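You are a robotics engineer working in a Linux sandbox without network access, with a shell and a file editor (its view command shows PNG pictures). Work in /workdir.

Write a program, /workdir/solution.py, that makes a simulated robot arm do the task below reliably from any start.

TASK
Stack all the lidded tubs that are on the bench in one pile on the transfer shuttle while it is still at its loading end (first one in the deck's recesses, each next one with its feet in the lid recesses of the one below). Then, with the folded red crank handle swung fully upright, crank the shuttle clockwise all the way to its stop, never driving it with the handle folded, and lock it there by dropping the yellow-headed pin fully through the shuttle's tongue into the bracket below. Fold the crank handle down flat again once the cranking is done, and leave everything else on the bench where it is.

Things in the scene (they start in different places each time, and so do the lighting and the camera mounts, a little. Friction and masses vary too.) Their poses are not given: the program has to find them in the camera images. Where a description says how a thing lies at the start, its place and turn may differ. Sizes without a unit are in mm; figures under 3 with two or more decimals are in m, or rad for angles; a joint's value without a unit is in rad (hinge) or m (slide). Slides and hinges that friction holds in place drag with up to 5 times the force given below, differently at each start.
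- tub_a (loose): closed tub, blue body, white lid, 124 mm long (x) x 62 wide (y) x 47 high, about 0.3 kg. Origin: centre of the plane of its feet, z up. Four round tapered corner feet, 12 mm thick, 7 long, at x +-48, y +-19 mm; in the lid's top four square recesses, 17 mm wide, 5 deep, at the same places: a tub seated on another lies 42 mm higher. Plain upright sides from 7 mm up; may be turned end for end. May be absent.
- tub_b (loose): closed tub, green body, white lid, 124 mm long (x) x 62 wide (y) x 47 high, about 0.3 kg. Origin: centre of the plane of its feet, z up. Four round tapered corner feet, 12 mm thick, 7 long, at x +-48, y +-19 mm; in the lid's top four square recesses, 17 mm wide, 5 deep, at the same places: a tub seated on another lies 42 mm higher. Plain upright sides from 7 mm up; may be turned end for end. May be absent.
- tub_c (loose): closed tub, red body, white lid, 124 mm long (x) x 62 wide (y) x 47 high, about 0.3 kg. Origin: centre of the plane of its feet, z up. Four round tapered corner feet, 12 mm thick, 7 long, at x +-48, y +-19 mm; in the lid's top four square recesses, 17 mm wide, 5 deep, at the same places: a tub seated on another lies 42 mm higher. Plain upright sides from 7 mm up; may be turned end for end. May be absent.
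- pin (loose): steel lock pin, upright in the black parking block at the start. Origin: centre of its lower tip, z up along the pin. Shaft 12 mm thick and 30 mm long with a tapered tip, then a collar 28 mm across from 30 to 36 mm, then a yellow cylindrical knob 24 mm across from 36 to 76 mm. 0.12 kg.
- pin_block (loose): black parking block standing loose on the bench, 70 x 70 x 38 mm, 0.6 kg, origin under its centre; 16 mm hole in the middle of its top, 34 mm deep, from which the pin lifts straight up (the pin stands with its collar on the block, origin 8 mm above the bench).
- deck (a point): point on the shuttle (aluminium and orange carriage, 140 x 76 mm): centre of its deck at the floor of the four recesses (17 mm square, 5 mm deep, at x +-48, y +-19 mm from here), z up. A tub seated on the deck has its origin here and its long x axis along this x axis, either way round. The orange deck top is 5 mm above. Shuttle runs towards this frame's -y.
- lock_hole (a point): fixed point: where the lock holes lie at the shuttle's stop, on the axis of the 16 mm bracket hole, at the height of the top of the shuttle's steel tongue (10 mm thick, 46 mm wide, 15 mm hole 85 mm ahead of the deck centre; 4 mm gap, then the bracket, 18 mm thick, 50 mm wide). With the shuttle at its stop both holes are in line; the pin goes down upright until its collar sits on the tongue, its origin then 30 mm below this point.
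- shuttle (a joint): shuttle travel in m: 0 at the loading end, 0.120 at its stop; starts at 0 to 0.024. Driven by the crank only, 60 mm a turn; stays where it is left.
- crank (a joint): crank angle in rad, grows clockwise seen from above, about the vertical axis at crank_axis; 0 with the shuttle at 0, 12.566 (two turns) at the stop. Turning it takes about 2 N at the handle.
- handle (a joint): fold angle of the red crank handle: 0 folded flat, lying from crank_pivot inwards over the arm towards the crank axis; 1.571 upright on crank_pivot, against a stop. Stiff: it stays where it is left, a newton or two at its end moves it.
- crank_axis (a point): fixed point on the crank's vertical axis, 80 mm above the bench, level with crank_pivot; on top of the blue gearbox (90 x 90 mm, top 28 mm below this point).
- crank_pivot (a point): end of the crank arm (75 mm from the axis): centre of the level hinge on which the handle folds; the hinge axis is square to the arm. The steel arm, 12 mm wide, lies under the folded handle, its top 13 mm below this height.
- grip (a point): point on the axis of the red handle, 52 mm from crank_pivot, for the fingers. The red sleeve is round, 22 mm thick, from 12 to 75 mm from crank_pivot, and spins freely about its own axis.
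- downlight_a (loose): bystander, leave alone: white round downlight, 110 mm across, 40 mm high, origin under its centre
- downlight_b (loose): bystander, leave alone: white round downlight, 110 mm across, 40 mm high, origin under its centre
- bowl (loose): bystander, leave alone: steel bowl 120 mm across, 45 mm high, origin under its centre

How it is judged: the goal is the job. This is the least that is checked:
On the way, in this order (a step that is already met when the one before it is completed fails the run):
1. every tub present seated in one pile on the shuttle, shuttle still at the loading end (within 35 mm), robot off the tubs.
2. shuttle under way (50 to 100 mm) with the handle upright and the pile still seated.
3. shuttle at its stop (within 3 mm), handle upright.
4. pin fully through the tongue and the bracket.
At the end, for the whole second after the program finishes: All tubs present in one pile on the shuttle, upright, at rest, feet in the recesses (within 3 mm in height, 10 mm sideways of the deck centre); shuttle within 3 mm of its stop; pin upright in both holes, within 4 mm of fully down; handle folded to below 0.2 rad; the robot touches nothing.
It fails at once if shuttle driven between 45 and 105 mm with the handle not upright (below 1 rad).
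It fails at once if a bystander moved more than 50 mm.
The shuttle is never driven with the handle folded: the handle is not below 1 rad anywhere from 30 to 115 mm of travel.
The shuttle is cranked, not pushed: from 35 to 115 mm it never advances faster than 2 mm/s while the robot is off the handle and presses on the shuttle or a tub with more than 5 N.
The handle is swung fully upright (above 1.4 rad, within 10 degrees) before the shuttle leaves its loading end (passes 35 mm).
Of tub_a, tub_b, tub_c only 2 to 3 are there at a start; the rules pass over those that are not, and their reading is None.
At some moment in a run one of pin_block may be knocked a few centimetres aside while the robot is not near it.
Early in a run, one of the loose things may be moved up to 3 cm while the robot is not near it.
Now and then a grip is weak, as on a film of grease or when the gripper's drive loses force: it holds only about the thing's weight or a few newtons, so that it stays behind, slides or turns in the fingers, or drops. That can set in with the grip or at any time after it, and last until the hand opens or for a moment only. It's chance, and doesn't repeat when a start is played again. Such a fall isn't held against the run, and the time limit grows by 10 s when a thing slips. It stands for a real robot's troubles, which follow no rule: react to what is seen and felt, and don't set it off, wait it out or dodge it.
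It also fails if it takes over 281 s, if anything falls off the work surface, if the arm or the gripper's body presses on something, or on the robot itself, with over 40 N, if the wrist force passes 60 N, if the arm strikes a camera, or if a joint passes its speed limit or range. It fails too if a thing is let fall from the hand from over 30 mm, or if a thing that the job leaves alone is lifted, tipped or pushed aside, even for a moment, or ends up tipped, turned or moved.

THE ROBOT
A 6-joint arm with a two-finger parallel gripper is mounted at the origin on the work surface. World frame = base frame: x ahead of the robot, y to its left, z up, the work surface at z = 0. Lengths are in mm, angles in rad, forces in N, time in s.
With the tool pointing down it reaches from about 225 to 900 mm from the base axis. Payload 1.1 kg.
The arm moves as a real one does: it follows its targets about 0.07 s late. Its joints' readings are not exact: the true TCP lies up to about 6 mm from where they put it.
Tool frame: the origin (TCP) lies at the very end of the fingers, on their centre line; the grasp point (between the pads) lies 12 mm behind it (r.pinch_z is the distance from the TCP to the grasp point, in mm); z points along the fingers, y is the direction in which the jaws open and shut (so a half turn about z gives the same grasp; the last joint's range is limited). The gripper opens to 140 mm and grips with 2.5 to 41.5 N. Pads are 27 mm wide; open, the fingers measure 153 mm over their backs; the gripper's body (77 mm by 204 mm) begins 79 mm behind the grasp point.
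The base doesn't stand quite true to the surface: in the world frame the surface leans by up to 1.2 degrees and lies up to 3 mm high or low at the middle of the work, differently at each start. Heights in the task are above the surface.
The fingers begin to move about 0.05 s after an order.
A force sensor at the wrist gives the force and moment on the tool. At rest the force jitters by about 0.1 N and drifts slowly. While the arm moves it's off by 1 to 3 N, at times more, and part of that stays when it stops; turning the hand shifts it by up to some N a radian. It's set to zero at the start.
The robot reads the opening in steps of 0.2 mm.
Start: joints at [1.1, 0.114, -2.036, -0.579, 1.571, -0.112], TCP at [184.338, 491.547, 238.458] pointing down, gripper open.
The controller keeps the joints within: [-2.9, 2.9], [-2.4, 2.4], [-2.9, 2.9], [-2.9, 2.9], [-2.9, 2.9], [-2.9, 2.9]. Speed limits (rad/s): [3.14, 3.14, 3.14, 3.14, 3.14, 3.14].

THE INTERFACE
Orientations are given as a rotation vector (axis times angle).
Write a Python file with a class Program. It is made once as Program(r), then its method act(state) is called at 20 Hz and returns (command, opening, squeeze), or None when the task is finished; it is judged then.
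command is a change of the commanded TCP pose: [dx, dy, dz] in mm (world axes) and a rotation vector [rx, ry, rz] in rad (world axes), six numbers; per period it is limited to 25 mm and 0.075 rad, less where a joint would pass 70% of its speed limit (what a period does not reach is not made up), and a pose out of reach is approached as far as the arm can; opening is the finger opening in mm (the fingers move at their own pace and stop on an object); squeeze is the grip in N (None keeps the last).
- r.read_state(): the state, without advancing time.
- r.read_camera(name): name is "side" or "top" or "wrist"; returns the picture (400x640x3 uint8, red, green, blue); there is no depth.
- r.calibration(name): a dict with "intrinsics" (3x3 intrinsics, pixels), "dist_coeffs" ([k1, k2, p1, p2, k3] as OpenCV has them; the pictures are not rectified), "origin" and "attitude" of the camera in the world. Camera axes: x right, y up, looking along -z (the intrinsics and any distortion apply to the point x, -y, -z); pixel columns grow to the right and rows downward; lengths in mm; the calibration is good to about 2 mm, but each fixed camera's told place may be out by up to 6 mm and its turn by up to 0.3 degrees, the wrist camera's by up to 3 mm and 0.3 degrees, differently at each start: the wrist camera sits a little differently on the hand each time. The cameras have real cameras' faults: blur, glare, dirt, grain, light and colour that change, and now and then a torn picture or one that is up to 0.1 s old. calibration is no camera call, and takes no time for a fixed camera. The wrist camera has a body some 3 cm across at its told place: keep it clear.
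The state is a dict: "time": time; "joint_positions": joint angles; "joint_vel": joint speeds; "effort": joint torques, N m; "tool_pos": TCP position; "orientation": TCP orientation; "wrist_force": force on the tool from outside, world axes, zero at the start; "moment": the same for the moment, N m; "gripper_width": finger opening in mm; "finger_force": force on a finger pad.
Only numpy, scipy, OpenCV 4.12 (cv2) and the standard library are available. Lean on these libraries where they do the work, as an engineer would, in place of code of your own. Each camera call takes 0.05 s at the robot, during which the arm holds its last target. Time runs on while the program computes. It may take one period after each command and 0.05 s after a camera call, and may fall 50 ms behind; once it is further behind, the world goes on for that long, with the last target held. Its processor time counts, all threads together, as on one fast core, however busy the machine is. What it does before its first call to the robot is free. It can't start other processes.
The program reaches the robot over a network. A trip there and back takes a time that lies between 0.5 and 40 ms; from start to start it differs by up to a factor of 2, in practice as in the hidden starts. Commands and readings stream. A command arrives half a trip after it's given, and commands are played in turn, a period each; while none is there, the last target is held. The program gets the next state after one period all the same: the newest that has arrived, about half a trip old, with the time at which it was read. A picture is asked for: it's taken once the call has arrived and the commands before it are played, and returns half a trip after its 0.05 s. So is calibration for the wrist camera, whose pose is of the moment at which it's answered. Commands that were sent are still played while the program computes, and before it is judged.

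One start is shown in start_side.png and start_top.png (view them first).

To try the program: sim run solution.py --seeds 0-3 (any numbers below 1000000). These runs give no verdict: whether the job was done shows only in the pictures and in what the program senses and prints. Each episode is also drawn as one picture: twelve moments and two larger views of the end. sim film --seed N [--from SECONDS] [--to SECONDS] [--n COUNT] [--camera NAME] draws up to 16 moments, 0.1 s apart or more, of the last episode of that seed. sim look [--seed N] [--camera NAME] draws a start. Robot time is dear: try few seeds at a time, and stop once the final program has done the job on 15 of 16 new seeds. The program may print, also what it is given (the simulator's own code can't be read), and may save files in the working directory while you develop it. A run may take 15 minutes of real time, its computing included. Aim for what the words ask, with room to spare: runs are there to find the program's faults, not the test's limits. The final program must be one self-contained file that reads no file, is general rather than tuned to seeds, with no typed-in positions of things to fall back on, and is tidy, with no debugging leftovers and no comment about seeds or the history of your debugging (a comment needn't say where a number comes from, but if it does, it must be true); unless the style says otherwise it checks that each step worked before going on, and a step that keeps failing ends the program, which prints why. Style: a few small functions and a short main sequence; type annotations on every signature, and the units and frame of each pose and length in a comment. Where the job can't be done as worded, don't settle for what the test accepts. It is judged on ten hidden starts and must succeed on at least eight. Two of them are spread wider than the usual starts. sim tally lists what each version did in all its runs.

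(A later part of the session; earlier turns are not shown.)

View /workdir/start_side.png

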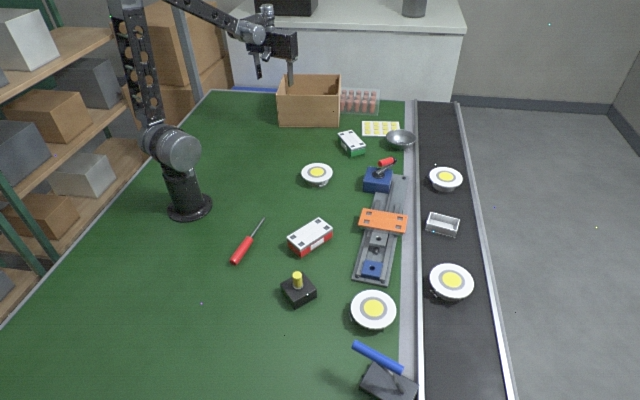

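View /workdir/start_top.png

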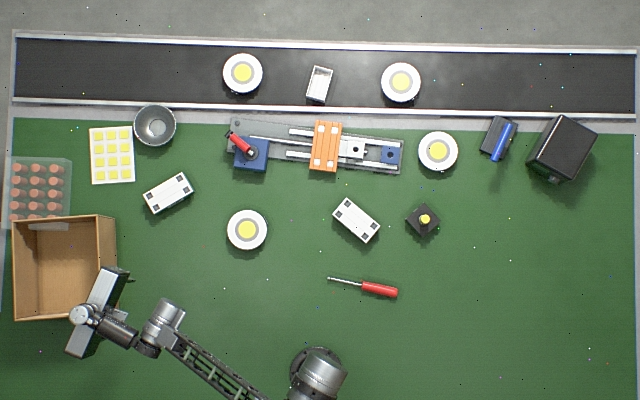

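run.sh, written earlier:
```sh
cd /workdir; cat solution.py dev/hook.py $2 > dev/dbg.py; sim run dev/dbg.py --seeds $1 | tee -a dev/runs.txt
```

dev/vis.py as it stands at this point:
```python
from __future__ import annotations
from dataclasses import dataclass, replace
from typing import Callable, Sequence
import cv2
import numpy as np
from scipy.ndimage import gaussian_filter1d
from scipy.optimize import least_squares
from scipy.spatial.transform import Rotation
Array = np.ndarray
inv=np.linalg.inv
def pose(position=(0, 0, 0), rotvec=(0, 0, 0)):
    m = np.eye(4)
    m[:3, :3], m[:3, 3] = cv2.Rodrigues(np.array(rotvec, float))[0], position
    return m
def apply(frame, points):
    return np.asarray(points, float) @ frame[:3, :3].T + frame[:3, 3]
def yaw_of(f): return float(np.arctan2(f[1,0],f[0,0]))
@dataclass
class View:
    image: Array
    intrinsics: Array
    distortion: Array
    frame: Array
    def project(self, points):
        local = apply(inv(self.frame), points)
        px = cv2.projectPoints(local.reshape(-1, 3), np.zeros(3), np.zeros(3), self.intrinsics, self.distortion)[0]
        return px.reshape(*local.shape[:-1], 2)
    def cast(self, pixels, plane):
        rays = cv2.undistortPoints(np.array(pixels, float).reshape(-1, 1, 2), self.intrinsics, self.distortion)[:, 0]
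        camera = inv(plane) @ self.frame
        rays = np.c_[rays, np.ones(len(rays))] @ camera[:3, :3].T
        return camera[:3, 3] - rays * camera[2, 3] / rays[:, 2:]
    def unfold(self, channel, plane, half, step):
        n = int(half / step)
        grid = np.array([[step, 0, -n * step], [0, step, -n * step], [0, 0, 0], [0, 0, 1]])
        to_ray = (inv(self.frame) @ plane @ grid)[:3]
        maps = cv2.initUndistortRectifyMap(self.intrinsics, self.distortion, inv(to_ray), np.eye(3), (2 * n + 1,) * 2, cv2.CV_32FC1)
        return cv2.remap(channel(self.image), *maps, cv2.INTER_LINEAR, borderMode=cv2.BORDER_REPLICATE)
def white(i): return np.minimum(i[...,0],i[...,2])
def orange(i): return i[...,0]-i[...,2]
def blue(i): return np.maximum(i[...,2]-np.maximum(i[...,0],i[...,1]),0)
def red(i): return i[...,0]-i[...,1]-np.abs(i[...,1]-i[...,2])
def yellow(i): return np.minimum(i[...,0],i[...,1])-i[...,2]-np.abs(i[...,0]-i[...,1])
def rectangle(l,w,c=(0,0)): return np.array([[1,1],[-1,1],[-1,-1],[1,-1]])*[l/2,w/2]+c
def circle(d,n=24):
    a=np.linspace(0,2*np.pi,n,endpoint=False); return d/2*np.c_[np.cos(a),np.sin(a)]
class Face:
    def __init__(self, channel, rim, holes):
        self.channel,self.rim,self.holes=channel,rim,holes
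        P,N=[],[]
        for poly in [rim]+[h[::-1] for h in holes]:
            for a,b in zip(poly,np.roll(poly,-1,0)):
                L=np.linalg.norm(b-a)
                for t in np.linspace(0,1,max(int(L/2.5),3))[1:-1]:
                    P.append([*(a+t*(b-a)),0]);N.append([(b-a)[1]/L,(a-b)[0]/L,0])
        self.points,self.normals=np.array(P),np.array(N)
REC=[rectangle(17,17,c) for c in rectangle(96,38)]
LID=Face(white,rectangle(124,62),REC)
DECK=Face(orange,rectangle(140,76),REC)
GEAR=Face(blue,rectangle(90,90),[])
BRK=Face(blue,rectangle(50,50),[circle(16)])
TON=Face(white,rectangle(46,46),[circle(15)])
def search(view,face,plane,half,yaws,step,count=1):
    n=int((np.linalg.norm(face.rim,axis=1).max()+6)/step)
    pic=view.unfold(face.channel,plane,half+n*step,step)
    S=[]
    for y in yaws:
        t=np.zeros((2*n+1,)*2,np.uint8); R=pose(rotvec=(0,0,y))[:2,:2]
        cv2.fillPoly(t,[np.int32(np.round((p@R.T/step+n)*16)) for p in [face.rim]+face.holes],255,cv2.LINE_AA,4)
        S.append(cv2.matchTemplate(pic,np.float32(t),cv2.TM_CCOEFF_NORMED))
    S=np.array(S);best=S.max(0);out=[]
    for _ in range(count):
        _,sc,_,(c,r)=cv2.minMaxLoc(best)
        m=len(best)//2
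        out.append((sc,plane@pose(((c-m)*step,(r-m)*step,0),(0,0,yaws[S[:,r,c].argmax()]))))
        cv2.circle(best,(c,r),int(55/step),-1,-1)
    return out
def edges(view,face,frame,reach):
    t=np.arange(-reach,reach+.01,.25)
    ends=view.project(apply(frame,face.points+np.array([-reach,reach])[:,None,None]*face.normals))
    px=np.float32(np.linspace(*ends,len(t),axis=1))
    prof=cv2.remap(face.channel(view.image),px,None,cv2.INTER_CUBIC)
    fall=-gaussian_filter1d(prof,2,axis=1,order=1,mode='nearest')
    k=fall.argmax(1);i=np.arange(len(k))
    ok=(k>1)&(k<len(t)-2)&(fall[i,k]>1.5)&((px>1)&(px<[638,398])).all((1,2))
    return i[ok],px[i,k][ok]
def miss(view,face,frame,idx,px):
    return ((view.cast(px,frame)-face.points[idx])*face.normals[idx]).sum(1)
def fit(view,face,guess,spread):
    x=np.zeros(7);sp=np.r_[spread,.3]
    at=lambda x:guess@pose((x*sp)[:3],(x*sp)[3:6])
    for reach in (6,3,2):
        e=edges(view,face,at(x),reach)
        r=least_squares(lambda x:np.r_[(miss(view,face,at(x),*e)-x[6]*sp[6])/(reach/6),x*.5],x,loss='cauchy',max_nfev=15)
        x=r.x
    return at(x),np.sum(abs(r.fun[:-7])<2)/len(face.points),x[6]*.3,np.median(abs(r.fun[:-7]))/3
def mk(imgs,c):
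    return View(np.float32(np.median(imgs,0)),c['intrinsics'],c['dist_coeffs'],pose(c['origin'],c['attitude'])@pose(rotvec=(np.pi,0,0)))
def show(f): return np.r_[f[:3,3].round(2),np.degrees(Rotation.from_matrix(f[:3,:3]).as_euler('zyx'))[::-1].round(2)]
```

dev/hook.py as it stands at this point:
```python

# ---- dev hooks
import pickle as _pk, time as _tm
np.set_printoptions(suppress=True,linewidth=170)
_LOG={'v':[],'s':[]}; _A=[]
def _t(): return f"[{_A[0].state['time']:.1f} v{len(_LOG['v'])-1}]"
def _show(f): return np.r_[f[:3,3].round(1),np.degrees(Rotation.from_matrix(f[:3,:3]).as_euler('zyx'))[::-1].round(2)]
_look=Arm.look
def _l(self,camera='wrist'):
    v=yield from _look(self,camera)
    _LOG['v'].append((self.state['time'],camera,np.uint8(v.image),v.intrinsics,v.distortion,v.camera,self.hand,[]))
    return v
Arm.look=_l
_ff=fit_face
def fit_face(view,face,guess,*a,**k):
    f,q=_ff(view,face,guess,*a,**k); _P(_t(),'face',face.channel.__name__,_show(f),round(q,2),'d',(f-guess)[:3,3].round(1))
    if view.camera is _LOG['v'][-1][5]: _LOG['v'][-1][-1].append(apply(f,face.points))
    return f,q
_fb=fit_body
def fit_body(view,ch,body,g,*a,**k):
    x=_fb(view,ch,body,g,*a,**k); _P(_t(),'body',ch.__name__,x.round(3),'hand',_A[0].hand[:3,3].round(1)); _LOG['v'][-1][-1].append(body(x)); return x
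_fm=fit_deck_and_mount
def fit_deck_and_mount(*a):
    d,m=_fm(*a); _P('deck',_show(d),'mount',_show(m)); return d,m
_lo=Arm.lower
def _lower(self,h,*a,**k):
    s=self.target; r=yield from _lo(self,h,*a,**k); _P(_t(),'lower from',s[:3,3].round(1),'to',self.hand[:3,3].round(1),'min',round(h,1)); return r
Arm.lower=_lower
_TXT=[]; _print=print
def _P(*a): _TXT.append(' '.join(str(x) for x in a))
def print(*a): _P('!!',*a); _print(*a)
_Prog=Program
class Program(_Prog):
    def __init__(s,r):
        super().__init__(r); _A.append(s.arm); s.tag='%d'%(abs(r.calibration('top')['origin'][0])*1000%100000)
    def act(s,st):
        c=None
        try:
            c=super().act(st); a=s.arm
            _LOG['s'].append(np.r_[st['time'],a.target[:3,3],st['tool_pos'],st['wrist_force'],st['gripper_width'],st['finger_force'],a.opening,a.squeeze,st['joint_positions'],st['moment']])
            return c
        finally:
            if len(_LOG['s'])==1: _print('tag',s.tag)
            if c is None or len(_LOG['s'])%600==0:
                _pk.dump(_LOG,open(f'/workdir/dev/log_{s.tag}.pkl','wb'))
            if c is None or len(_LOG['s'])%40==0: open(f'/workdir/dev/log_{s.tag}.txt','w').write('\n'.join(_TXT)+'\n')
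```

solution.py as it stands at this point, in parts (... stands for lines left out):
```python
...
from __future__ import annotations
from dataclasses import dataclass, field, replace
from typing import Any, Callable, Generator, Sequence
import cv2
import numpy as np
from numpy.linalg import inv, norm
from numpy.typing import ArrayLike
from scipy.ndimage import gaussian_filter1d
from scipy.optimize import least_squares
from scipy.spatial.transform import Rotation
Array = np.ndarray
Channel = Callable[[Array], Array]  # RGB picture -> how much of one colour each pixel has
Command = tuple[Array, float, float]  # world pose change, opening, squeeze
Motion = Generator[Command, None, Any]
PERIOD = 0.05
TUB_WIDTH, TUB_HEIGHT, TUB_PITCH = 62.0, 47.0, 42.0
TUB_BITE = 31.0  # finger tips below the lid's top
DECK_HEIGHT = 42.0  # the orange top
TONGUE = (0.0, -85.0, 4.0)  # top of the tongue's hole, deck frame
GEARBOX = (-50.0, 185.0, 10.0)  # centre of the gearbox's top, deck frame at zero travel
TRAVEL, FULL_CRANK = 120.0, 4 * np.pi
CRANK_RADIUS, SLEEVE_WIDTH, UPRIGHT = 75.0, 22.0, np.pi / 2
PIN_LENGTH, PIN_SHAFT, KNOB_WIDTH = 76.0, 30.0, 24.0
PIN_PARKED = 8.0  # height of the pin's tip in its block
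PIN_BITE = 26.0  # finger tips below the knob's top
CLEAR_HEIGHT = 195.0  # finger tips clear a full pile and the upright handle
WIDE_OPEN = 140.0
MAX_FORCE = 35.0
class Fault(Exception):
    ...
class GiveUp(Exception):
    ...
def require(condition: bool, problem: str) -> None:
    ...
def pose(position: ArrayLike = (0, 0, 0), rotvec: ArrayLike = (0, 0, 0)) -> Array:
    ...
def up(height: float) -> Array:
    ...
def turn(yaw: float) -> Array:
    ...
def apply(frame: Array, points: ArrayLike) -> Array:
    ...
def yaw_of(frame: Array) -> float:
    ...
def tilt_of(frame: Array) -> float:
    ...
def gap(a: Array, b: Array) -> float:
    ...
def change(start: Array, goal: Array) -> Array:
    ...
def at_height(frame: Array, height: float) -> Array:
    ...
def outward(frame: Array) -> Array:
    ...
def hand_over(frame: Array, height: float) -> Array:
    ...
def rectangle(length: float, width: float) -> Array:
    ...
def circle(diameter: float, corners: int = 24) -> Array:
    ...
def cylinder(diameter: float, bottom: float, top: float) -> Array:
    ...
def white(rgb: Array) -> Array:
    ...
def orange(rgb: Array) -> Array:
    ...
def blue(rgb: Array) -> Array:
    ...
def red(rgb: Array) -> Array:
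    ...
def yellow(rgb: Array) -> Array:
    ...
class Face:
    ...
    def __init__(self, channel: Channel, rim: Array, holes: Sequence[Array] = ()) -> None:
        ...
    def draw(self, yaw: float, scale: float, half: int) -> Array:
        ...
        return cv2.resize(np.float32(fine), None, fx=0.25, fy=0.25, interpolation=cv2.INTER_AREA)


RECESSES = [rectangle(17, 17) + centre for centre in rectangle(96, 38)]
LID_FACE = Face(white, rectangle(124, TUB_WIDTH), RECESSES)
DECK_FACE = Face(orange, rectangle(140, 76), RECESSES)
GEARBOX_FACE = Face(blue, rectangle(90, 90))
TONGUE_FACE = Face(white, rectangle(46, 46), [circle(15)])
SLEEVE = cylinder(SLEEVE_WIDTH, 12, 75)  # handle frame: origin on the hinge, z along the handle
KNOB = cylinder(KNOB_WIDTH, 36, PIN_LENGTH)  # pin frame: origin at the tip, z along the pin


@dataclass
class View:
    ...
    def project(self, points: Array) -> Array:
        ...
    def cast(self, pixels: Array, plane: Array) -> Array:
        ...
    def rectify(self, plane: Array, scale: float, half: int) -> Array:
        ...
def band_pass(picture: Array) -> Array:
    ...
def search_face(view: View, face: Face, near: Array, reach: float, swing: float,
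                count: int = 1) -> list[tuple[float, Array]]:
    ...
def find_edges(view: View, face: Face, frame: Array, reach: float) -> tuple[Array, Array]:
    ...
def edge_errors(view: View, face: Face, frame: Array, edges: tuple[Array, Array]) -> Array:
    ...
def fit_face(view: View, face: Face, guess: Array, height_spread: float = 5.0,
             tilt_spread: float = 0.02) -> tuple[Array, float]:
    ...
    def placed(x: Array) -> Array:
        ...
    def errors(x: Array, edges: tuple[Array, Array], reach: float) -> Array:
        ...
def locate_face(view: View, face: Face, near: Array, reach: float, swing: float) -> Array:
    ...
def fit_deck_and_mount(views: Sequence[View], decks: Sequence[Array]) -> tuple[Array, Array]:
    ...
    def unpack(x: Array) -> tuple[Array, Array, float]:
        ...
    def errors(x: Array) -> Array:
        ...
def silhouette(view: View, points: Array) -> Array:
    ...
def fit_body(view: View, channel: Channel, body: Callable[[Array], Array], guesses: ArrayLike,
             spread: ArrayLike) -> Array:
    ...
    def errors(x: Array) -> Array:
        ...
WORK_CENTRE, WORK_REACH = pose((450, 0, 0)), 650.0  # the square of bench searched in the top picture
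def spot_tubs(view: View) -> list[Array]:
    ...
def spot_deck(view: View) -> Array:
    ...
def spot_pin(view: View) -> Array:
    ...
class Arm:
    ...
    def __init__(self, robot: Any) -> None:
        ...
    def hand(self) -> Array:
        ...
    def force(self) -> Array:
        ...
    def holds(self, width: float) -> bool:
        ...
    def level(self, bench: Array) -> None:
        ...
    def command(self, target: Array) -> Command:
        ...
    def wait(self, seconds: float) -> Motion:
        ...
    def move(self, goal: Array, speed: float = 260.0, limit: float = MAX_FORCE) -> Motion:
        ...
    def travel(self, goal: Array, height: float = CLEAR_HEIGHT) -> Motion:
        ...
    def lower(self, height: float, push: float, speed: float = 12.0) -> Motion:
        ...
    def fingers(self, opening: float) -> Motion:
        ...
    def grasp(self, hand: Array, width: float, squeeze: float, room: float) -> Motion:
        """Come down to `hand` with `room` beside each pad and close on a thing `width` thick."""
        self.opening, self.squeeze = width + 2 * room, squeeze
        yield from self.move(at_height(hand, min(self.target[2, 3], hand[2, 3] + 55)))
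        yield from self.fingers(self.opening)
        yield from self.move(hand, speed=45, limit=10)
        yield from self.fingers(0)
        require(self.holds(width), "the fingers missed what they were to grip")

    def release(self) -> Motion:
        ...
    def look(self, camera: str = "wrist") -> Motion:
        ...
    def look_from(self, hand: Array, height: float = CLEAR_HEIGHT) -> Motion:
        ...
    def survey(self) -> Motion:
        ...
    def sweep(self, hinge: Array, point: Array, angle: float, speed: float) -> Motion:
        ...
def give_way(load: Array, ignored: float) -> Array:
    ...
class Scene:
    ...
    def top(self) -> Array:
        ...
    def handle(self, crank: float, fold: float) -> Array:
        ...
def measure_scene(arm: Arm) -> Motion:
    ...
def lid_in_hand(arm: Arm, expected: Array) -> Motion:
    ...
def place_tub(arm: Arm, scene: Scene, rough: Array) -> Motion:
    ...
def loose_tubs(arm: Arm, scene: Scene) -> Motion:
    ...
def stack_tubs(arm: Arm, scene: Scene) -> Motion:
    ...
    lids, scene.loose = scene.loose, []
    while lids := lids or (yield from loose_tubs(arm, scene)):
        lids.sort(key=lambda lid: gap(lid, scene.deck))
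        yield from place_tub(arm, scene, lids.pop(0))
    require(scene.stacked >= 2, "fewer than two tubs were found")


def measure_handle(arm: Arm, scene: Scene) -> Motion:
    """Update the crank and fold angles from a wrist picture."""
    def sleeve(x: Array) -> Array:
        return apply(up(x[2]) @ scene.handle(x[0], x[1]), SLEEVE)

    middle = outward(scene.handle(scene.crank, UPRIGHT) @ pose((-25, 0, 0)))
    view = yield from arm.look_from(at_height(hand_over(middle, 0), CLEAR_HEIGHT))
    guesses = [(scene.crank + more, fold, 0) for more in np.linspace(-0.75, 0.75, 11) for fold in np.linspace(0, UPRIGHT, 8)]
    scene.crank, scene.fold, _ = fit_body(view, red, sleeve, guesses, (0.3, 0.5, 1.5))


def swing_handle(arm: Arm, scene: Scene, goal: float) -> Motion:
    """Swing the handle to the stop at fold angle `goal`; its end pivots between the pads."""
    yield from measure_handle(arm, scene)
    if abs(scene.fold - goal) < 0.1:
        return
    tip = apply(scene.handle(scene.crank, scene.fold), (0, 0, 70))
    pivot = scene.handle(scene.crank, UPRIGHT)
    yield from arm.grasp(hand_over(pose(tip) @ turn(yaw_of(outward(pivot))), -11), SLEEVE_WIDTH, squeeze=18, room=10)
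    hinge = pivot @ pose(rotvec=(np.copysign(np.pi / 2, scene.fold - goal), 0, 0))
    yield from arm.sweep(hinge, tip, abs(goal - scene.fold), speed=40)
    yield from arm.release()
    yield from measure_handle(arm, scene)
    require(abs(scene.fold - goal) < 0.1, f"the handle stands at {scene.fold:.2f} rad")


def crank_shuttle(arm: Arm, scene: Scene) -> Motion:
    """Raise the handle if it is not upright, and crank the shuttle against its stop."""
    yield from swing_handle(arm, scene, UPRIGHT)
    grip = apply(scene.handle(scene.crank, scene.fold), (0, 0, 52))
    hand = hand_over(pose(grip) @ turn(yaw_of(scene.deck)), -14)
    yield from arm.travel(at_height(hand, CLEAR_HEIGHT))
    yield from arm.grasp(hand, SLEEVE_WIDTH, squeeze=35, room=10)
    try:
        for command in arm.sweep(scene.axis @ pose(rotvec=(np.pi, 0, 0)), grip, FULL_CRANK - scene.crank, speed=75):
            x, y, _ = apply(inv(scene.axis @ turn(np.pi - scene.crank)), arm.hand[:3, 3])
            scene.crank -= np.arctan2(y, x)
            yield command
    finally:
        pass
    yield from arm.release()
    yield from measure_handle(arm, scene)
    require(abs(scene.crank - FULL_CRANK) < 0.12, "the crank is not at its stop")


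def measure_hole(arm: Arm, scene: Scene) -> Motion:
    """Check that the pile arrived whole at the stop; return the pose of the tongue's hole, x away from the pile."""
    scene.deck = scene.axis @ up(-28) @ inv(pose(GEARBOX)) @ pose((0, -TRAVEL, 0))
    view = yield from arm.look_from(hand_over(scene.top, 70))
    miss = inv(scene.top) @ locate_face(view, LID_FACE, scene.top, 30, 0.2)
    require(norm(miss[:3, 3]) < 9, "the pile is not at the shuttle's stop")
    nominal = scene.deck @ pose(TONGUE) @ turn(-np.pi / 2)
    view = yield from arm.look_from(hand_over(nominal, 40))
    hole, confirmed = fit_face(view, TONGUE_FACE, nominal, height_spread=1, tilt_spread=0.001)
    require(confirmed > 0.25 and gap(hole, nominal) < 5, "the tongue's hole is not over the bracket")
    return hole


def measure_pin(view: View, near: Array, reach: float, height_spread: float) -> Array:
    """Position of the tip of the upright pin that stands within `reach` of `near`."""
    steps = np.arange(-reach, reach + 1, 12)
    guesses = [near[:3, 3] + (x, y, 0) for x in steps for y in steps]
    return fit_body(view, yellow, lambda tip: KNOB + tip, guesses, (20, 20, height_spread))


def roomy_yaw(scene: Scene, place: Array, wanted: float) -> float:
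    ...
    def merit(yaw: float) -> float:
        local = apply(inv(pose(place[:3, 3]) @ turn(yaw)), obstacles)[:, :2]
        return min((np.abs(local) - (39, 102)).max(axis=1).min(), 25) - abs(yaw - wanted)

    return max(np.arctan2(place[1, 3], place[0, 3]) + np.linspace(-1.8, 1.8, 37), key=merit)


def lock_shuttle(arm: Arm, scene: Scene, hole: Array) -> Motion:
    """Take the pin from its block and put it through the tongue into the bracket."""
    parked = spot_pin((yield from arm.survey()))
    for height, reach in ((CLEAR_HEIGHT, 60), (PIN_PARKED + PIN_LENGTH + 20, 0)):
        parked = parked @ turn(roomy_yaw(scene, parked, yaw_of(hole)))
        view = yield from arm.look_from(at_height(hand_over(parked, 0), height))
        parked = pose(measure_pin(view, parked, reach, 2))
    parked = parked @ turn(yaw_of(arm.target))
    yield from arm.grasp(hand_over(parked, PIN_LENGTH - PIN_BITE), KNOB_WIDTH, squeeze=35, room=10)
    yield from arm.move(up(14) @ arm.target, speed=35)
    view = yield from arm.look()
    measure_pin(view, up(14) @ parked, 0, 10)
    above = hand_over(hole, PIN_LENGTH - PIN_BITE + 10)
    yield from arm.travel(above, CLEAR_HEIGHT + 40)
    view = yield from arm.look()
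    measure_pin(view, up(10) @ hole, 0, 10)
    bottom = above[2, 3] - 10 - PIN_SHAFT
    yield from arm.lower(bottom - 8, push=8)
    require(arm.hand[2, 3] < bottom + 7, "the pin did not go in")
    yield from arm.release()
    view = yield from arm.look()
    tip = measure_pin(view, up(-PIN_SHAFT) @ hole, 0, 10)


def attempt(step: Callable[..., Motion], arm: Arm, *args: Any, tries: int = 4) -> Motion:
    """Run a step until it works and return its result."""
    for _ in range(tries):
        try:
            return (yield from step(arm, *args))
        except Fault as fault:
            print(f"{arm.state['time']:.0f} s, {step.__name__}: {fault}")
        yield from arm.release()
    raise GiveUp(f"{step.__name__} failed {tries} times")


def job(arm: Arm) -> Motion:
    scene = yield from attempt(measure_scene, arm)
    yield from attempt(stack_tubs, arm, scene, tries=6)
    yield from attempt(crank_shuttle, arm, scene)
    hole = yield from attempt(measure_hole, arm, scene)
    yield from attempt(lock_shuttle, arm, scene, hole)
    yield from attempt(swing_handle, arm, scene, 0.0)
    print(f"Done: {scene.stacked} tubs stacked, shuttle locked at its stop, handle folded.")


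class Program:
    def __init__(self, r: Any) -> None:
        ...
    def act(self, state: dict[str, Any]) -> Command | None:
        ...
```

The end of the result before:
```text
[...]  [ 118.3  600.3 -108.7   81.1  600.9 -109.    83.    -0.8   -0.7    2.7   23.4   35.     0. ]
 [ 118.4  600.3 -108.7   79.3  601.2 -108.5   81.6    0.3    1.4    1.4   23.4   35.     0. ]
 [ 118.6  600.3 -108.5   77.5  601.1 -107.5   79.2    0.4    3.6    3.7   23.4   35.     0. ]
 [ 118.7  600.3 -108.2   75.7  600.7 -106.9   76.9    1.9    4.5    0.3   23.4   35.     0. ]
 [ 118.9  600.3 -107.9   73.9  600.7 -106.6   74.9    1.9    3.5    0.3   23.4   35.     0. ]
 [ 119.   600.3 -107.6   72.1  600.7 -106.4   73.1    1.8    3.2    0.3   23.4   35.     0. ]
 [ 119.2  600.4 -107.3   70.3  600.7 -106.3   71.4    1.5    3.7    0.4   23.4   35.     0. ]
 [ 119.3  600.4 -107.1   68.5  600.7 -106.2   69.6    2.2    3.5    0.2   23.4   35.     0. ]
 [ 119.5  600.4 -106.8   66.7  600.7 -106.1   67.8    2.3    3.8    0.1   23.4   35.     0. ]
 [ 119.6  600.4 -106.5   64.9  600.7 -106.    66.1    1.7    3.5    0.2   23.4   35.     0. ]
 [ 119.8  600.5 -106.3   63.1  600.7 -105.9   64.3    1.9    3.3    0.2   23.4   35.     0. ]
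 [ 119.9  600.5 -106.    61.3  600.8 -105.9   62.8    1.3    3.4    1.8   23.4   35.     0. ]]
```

```bash
cd /workdir; cat > dev/ed.py <<'E'
import re
P='/workdir/solution.py'
s=open(P).read()
def rep(a,b):
    global s
    assert s.count(a)==1,(s.count(a),a); s=s.replace(a,b); open(P,'w').write(s)
def fn(name,new):
    global s
    m=re.search(r'^def '+name+r'\(.*?\n\n\n',s,re.S|re.M); s=s[:m.start()]+(new.strip('\n')+'\n\n\n' if new else '')+s[m.end():]; open(P,'w').write(s)
def meth(name,new):
    global s
    m=re.search(r'^    def '+name+r'\(.*?\n\n',s,re.S|re.M); s=s[:m.start()]+new.strip('\n')+'\n\n'+s[m.end():]; open(P,'w').write(s)
E
cat > dev/e1.py <<'E'
from ed import *
fn('fit_body','''
DIRECTIONS = circle(2, 32).T  # unit vectors in the picture


def blob_extent(colour: Array, inside: Array) -> Array:
    """How far the coloured blob that overlaps the mask `inside` reaches in each of DIRECTIONS, in pixels."""
    level = np.percentile(colour[inside > 0], 70) if inside.any() else 0
    blob = np.uint8(colour > max(0.4 * level, 10)) & cv2.dilate(inside, np.ones((51, 51)))
    blob = cv2.morphologyEx(blob, cv2.MORPH_OPEN, np.ones((5, 5)))
    labels = cv2.connectedComponents(cv2.morphologyEx(blob, cv2.MORPH_CLOSE, np.ones((7, 7))))[1]
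    overlap = np.bincount(labels[inside > 0], minlength=2)[1:]
    require(overlap.any(), "the wrist picture does not show what was expected there")
    return (np.argwhere(labels == 1 + overlap.argmax())[:, ::-1] @ DIRECTIONS).max(axis=0)


def fit_body(views: Sequence[View], channel: Channel, body: Callable[[Array], Array], guesses: ArrayLike,
             spread: ArrayLike) -> Array:
    """Parameters for which the convex `body` (parameters -> points) has a coloured blob's outline in each view."""
    colours = [cv2.GaussianBlur(channel(view.image).clip(0), (0, 0), 1) for view in views]
    guess = max(np.array(guesses, float),
                key=lambda g: sum(cv2.mean(c, silhouette(v, body(g)))[0] for v, c in zip(views, colours)))
    extents = np.concatenate([blob_extent(c, silhouette(v, body(guess))) for v, c in zip(views, colours)])

    def errors(x: Array) -> Array:  # x[0] is the bleed of the colour, in pixels
        points = body(guess + x[1:] * spread)
        return np.r_[np.concatenate([(v.project(points) @ DIRECTIONS).max(axis=0) for v in views]) + x[0] - extents, x]

    fit = least_squares(errors, np.zeros(len(guess) + 1), loss="soft_l1", max_nfev=30)
    require(np.median(np.abs(fit.fun[:len(extents)])) < 2 and abs(fit.x[0]) < 3,
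            f"the {channel.__name__} thing in the wrist picture has the wrong shape")
    return guess + fit.x[1:] * spread
''')
fn('measure_handle','''
def measure_handle(arm: Arm, scene: Scene) -> Motion:
    """Update the crank and fold angles from wrist pictures taken on either side of the handle."""
    middle = outward(scene.handle(scene.crank, UPRIGHT) @ pose((-25, 0, 0)))
    views = []
    for side in (-70, 110):
        views.append((yield from arm.look_from(at_height(hand_over(middle @ pose((-45, side, 0)), 0), CLEAR_HEIGHT))))
    guesses = [(scene.crank + more, fold) for more in np.linspace(-0.75, 0.75, 11) for fold in np.linspace(0, UPRIGHT, 8)]
    scene.crank, fold = fit_body(views, red, lambda x: apply(scene.handle(*x), SLEEVE), guesses, (0.3, 0.5))
    scene.fold = float(np.clip(fold, 0, UPRIGHT))
''')
fn('measure_pin','''
def measure_pin(views: Sequence[View], near: Array, reach: float, height_spread: float) -> Array:
    """Position of the tip of the upright pin that stands within `reach` of `near`."""
    steps = np.arange(-reach, reach + 1, 12)
    guesses = [near[:3, 3] + (x, y, 0) for x in steps for y in steps]
    return fit_body(views, yellow, lambda tip: KNOB + tip, guesses, (20, 20, height_spread))
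''')
fn('lock_shuttle','''
def lock_shuttle(arm: Arm, scene: Scene, hole: Array) -> Motion:
    """Take the pin from its block and put it through the tongue into the bracket."""
    parked = spot_pin((yield from arm.survey()))
    facing = turn(roomy_yaw(scene, parked, yaw_of(hole)))
    far = yield from arm.look_from(at_height(hand_over(parked @ facing @ pose((-55, 0, 0)), 0), CLEAR_HEIGHT))
    parked = pose(measure_pin([far], parked, 48, 0.1))
    facing = turn(roomy_yaw(scene, parked, yaw_of(hole)))
    near = yield from arm.look_from(hand_over(parked @ facing, PIN_LENGTH + 20))
    parked = pose(measure_pin([far, near], parked, 0, 2)) @ facing
    yield from arm.grasp(hand_over(parked, PIN_LENGTH - PIN_BITE), KNOB_WIDTH, squeeze=35, room=10)
    yield from arm.move(up(14) @ arm.target, speed=35)
    view = yield from arm.look()
    measure_pin([view], up(14) @ parked, 0, 10)
    above = hand_over(hole, PIN_LENGTH - PIN_BITE + 10)
    x, y, _ = apply(inv(scene.deck), parked[:3, 3])
    for corner, needed in (((min(x, -180), y, 0), y > 250), ((-140, TONGUE[1], 0), y > TONGUE[1])):
        if needed:
            yield from arm.travel(at_height(hand_over(pose(apply(scene.deck, corner)) @ facing, 0), 115), 115)
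    yield from arm.travel(above, 115)
    view = yield from arm.look()
    measure_pin([view], up(10) @ hole, 0, 10)
    bottom = above[2, 3] - 10 - PIN_SHAFT
    yield from arm.lower(bottom - 8, push=8)
    require(arm.hand[2, 3] < bottom + 7, "the pin did not go in")
    yield from arm.release()
    yield from arm.fingers(WIDE_OPEN)
    view = yield from arm.look()
    tip = measure_pin([view], up(-PIN_SHAFT) @ hole, 0, 10)
''')
rep('[circle(15)]','[circle(16)]')
rep('height_spread=1, tilt','height_spread=0.1, tilt')
rep('hand[2, 3] + 55)','hand[2, 3] + 45)')
rep('speed=45, limit=10','speed=24, limit=8')
rep('''    try:
        for command in arm.sweep(scene.axis @ pose(rotvec=(np.pi, 0, 0)), grip, FULL_CRANK - scene.crank, speed=75):
            x, y, _ = apply(inv(scene.axis @ turn(np.pi - scene.crank)), arm.hand[:3, 3])
            scene.crank -= np.arctan2(y, x)
            yield command
    finally:
        pass
''','''    for command in arm.sweep(scene.axis @ pose(rotvec=(np.pi, 0, 0)), grip, FULL_CRANK - scene.crank, speed=75):
        x, y, _ = apply(inv(scene.axis @ turn(np.pi - scene.crank)), arm.hand[:3, 3])
        scene.crank -= np.arctan2(y, x)
        yield command
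''')
E
cd dev; python3 e1.py; sed -i 's/%600==0/%200==0/' hook.py
python3 - <<'E'
s=open('hook.py').read()
s=s.replace("_LOG['v'][-1][-1].append(body(x)); return x","[w[-1].append(body(x)) for w in _LOG['v'][-len(view):]]; return x")
s=s.replace("            return c\n","""            w=bool(a.opening==0 and 1<st['finger_force']<.85*a.squeeze); s.n=getattr(s,'n',0)
            if w: s.n+=1
            if w and s.n==3: _P(_t(),'WEAK',round(st['finger_force'],1),st['gripper_width'],st['tool_pos'].round())
            if not w:
                if s.n>=3: _P(_t(),'WEAK end',s.n,st['gripper_width'])
                s.n=0
            return c
""")
open('hook.py','w').write(s)
E
time bash run.sh 1-4; for t in $(ls -t log_*.txt | head -4); do echo $t; cat $t; done
```

```text
seed 1: ran (84.08 s, 1.49 s of it while the program computed)
  peaks (forces smoothed over 0.04 s; joint_speed as a share of its limit): {'wrist_N': 12.86, 'joint_speed': 0.42}
  printed:
    tag 15225
    72 s, crank_shuttle: the red thing in the wrist picture has the wrong shape
    76 s, crank_shuttle: the red thing in the wrist picture has the wrong shape
    79 s, crank_shuttle: the red thing in the wrist picture has the wrong shape
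    82 s, crank_shuttle: the red thing in the wrist picture has the wrong shape
    Stopped: crank_shuttle failed 4 times.
seed 2: ran (72.1 s, 1.42 s of it while the program computed)
  peaks (forces smoothed over 0.04 s; joint_speed as a share of its limit): {'wrist_N': 13.01, 'joint_speed': 0.42}
  printed:
    tag 85852
    60 s, crank_shuttle: the red thing in the wrist picture has the wrong shape
    64 s, crank_shuttle: the red thing in the wrist picture has the wrong shape
    67 s, crank_shuttle: the red thing in the wrist picture has the wrong shape
    70 s, crank_shuttle: the red thing in the wrist picture has the wrong shape
    Stopped: crank_shuttle failed 4 times.
seed 3: ran (147.45 s, 1.64 s of it while the program computed)
  peaks (forces smoothed over 0.04 s; joint_speed as a share of its limit): {'wrist_N': 17.32, 'joint_speed': 0.48}
  printed:
    tag 65672
    Done: 3 tubs stacked, shuttle locked at its stop, handle folded.
seed 4: ran (117.18 s, 1.49 s of it while the program computed)
  peaks (forces smoothed over 0.04 s; joint_speed as a share of its limit): {'wrist_N': 26.11, 'joint_speed': 0.42}
  printed:
    tag 6552
    96 s, crank_shuttle: the red thing in the wrist picture has the wrong shape
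    109 s, crank_shuttle: the red thing in the wrist picture has the wrong shape
    112 s, crank_shuttle: the red thing in the wrist picture has the wrong shape
    115 s, crank_shuttle: the red thing in the wrist picture has the wrong shape
    Stopped: crank_shuttle failed 4 times.
seed 1 drawn, picture: /workdir/pics/film_7_1.png
seed 2 drawn, picture: /workdir/pics/film_7_2.png
seed 3 drawn, picture: /workdir/pics/film_7_3.png
seed 4 drawn, picture: /workdir/pics/film_7_4.png
4 run
log_65672.txt
[9.7 v3] face orange [651.9  -55.9   41.3    0.24  -0.69   1.31] 0.93 d [-0.6 -0.9 -0.7]
[9.7 v3] face orange [651.5  -56.2   41.9    0.69  -0.78   1.43] 0.99 d [-1.  -1.2 -0.1]
[9.7 v3] face orange [651.3  -56.1   41.8    0.96  -1.03   1.47] 1.0 d [-1.2  1.4 -0.2]
deck [651.5  -55.9   41.2    0.53  -1.1    1.41] mount [-0.9   1.4   0.4   0.3   0.13  0.04]
[12.0 v4] face blue [595.9  134.1   48.8   -0.01   0.02   1.44] 0.9 d [-0.9 -1.3 -3.2]
[15.5 v5] face white [451.7  192.1   48.5    0.05   0.41  96.54] 1.0 d [-0.2 -0.3 -0.9]
[19.8 v6] face white [451.8  191.3   62.4    0.2   -0.08  96.53] 0.71 d [-0.  -1.4 -1. ]
[23.4 v7] face white [651.5  -55.1  103.     0.21  -0.15   1.39] 0.71 d [-0.   0.2  0.3]
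[25.6 v7] lower from [652.9 -56.   61.7] to [654.5 -55.5  54.2] min 48.7
[27.2 v8] face white [652.3  -55.    83.8    0.37   0.03   1.41] 1.0 d [ 0.8  0.8 -0.2]
[31.2 v9] face white [ 437.   -456.4    50.6    -0.09   -0.14 -118.29] 1.0 d [ 0.7  1.9 -5.1]
[35.6 v10] face white [ 437.   -456.2    65.     -0.13   -0.29 -118.32] 0.78 d [-0.5 -0.8 -0.5]
[39.5 v11] face white [651.9  -55.3  144.5   -0.19   0.06   1.48] 0.74 d [ 0.4 -0.   0.7]
[41.7 v11] lower from [650.3 -55.8 102.8] to [651.9 -55.4  96. ] min 89.8
[43.4 v12] face white [652.2  -54.8  125.9    0.13  -0.05   1.35] 1.0 d [ 0.7 -1.4 -0.1]
[46.6 v13] face white [465.1  408.5   48.     0.13   0.03  43.8 ] 1.0 d [ 0.2 -0.4  0.8]
[50.9 v14] face white [464.5  408.4   62.3    0.23   0.05  43.82] 0.76 d [-0.5 -0.7 -0.7]
[54.1 v15] face white [651.4  -55.3  186.7   -0.01   0.01   1.39] 0.72 d [-0.1  0.   0.2]
[56.3 v15] lower from [652.5 -55.8 145.5] to [654.2 -55.2 138.1] min 132.5
[58.0 v16] face white [652.3  -54.8  168.4    0.17  -0.58   1.36] 1.0 d [0.9 1.  0.4]
[66.2 v19] body red [0.704 0.192] hand [584.4 280.4 196.2]
[78.2 v21] body red [0.727 1.58 ] hand [591.5 280.8 196.1]
[100.2 v23] body red [12.571  1.573] hand [499.  243.1 195.4]
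[102.5 v24] face white [ 655.9  -167.8   168.8    -0.16   -0.24    1.4 ] 1.0 d [ 0.1 -0.7  0.8]
[105.6 v25] face white [ 656.7  -253.7    46.      1.31    0.04  -88.7 ] 0.97 d [ 1.3  0.9 -0. ]
[114.2 v27] body yellow [ 372.612 -140.392    7.999] hand [368.7 -94.2 195.7]
[115.8 v28] body yellow [ 371.831 -140.071   10.783] hand [ 373.6 -140.2  105.6]
[120.0 v29] body yellow [ 372.575 -138.717   20.172] hand [ 372.1 -139.1   75.6]
[122.8 v30] body yellow [ 656.132 -254.451   54.778] hand [ 656.3 -253.2  106.1]
[127.1 v30] lower from [ 656.7 -253.7  106. ] to [ 657.8 -253.1   68.3] min 58.0
[129.3 v31] body yellow [ 658.135 -251.797    8.803] hand [ 657.  -253.   118.5]
[133.7 v33] body red [12.571  1.573] hand [498.9 243.  195.6]
[145.8 v35] body red [12.578  0.057] hand [499.2 243.1 195.6]
!! Done: 3 tubs stacked, shuttle locked at its stop, handle folded.
log_6552.txt
[9.4 v3] face orange [630.1   16.7   38.2    0.06   0.75  -5.38] 0.98 d [-0.9  0.4 -3.8]
[9.4 v3] face orange [629.7   15.8   37.8    0.17   1.04  -5.35] 1.0 d [-1.3 -0.5 -4.2]
[9.4 v3] face orange [628.8   15.8   37.7    0.35   0.58  -5.35] 1.0 d [ 0.7  1.5 -4.3]
deck [629.3   16.4   37.7    0.06   0.67  -5.35] mount [-0.6   1.5   0.4   0.21  0.01 -0.01]
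[11.7 v4] face blue [598.1  224.7   48.8   -0.07   0.01  -5.14] 0.92 d [-0.5 -0.5 -3.2]
[14.1 v5] face white [457.7   28.7   49.2   -0.24  -0.36 -13.51] 1.0 d [-0.7 -0.2 -0.2]
[18.4 v6] face white [457.3   29.3   62.8    0.17  -0.1  -13.33] 0.72 d [-0.6 -0.1 -1.3]
[20.8 v7] face white [629.4   17.   103.1    0.03  -0.15  -5.34] 0.72 d [ 0.2 -0.2  0.5]
[23.0 v7] lower from [629.8  16.6  61.8] to [631.4  17.1  54.2] min 48.8
[24.7 v8] face white [629.8   17.5   84.     0.06  -0.26  -5.38] 1.0 d [ 0.5  1.1 -0. ]
[28.4 v9] face white [ 365.8  -224.2    48.8     0.52   -0.51 -109.78] 1.0 d [-0.6  0.2  0.3]
[32.7 v10] face white [ 365.5  -224.6    64.1    -0.07   -0.11 -109.77] 0.71 d [-0.5 -1.1  0.3]
[36.3 v11] face white [629.1   17.2  144.6    0.16  -0.31  -5.4 ] 0.68 d [-0.1 -0.3  0.8]
[38.6 v11] lower from [627.7  16.9 101.9] to [629.2  17.6  94.4] min 88.9
[40.2 v12] face white [629.8   17.8  125.3    0.11   0.37  -5.22] 1.0 d [ 0.3 -1.1 -0.7]
[43.7 v13] face white [ 444.2  -424.2    51.2    -0.26   -0.28 -110.44] 1.0 d [-0.2 -0.2  1.5]
[48.0 v14] face white [ 443.9  -424.5    65.4     0.12   -0.18 -110.29] 0.7 d [-0.5 -1.  -0.9]
[51.5 v15] face white [629.3   17.4  186.9   -0.06  -0.17  -5.27] 0.66 d [-0.   0.   0.3]
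[53.8 v15] lower from [628.4  16.7 145.5] to [630.2  17.2 137.1] min 132.5
[55.4 v16] face white [629.5   17.6  167.3   -0.01   0.36  -5.31] 1.0 d [-0.  -1.2 -0.7]
[63.4 v19] body red [2.048 0.098] hand [508.1 288.7 195.9]
[75.1 v21] body red [2.051 1.57 ] hand [508.2 289.1 195.5]
!! 96 s, crank_shuttle: the red thing in the wrist picture has the wrong shape
[99.6 v25] body red [12.573  1.577] hand [515.1 344.9 196.1]
!! 109 s, crank_shuttle: the red thing in the wrist picture has the wrong shape
!! 112 s, crank_shuttle: the red thing in the wrist picture has the wrong shape
!! 115 s, crank_shuttle: the red thing in the wrist picture has the wrong shape
!! Stopped: crank_shuttle failed 4 times.
log_15225.txt
[9.0 v3] face orange [591.8   78.    37.    -0.28   1.11   6.46] 0.98 d [ 0.8 -2.4 -5. ]
[9.0 v3] face orange [592.1   80.2   37.1    0.08   1.18   6.51] 1.0 d [-1.4 -0.6 -4.9]
[9.0 v3] face orange [594.8   80.5   37.4    0.32   0.86   6.54] 1.0 d [ 0.9  2.2 -4.6]
deck [593.6   78.9   36.5   -0.08   0.77   6.51] mount [0.5  0.3  0.2  0.32 0.24 0.05]
[11.2 v4] face blue [521.6  261.    50.2   -0.01   0.04   6.61] 0.92 d [ 1.8 -0.7 -1.8]
[14.0 v5] face white [468.9  -63.7   49.5   -0.13  -0.06 -51.46] 1.0 d [ 0.6 -0.6 -1.1]
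[18.2 v6] face white [469.   -63.3   63.8    0.03   0.07 -51.38] 0.69 d [ 0.1  0.2 -0.5]
[21.1 v7] face white [593.5   79.4  102.8   -0.    -0.05   6.59] 0.65 d [ 0.2 -0.   0.4]
[23.1 v7] lower from [593.7  78.7  61.2] to [595.   79.   53.9] min 48.2
[24.8 v8] face white [594.3   79.4   84.2    0.27  -0.16   6.44] 0.98 d [0.7 0.6 0.2]
[28.0 v9] face white [400.   196.6   49.1    0.06   0.07  88.96] 1.0 d [ 0.1 -0.9 -1. ]
[32.3 v10] face white [399.8  195.9   64.     0.29  -0.42  88.99] 0.67 d [-0.2 -0.8  0.2]
[35.4 v11] face white [593.2   79.3  144.1    0.04   0.     6.54] 0.67 d [-0.1  0.1  0.6]
[37.6 v11] lower from [594.4  78.9 102.3] to [596.   78.9  95.2] min 89.3
[39.2 v12] face white [594.3   79.2  125.7   -0.23   0.19   6.48] 0.98 d [ 0.7  0.4 -0.3]
[42.0 v13] face white [ 431.5  -275.7    49.4    -0.1    -0.04   -9.41] 1.0 d [ 0.7  0.3 -0.4]
[46.3 v14] face white [ 430.9  -275.4    63.8    -0.15   -0.05   -9.39] 0.67 d [-0.5  0.2 -0.4]
[49.1 v15] face white [593.4   79.1  186.5    0.31  -0.18   6.52] 0.65 d [ 0.3 -0.3  0.9]
[51.3 v15] lower from [593.8  78.9 144.5] to [595.3  79.2 137.3] min 131.5
[53.0 v16] face white [594.2   79.   167.7    0.06   0.05   6.48] 0.98 d [ 0.6  0.1 -0.3]
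[60.2 v19] body red [0.48  0.096] hand [466.1 396.3 196. ]
!! 72 s, crank_shuttle: the red thing in the wrist picture has the wrong shape
!! 76 s, crank_shuttle: the red thing in the wrist picture has the wrong shape
!! 79 s, crank_shuttle: the red thing in the wrist picture has the wrong shape
!! 82 s, crank_shuttle: the red thing in the wrist picture has the wrong shape
!! Stopped: crank_shuttle failed 4 times.
log_85852.txt
[9.5 v3] face orange [637.4  -40.2   38.4    0.71  -0.4   -5.48] 0.96 d [-0.3 -0.8 -3.6]
[9.5 v3] face orange [634.5  -39.1   38.3    1.26  -0.01  -5.51] 1.0 d [-0.7  0.2 -3.7]
[9.5 v3] face orange [635.3  -36.4   38.7    1.24  -0.08  -5.45] 1.0 d [-0.1  0.4 -3.3]
deck [636.8  -37.9   38.     0.65  -0.35  -5.51] mount [-1.4  -0.5  -0.1   0.33  0.01  0.01]
[11.8 v4] face blue [604.2  159.6   50.3   -0.03   0.05  -5.4 ] 0.91 d [ 0.9 -1.6 -1.7]
[14.6 v5] face white [ 448.   -132.3    49.2     0.14    0.    -46.82] 1.0 d [-1.9  0.4 -4.1]
[18.9 v6] face white [ 448.5  -131.     63.4     0.15   -0.05  -46.93] 0.73 d [ 0.2  0.3 -0.7]
[21.5 v7] face white [636.9  -37.3  103.     0.07  -0.17  -5.49] 0.7 d [0.2 0.3 0.4]
[23.6 v7] lower from [636.7 -38.6  61.3] to [638.1 -38.1  53.8] min 48.3
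[25.3 v8] face white [637.6  -37.6   84.     0.42  -0.05  -5.56] 1.0 d [0.8 0.3 0. ]
[28.4 v9] face white [428.2  195.2   50.1    0.21  -0.14  75.02] 1.0 d [ 0.1 -0.9  0.4]
[32.7 v10] face white [427.8  194.4   64.4    0.06  -0.82  74.99] 0.74 d [-0.6 -1.6 -0.6]
[35.8 v11] face white [636.4  -37.   144.4    0.31  -0.26  -5.53] 0.66 d [-0.4  0.4  0.6]
[38.0 v11] lower from [638.8 -38.5 103. ] to [640.4 -38.   95.8] min 90.0
[39.7 v12] face white [637.8  -37.2  125.4    0.33   0.13  -5.57] 1.0 d [ 0.9  0.7 -0.6]
[48.5 v15] body red [0.97  0.314] hand [644.4 300.1 196.3]
!! 60 s, crank_shuttle: the red thing in the wrist picture has the wrong shape
!! 64 s, crank_shuttle: the red thing in the wrist picture has the wrong shape
!! 67 s, crank_shuttle: the red thing in the wrist picture has the wrong shape
!! 70 s, crank_shuttle: the red thing in the wrist picture has the wrong shape
!! Stopped: crank_shuttle failed 4 times.

real	4m15.671s
user	0m0.036s
sys	0m0.015s
```

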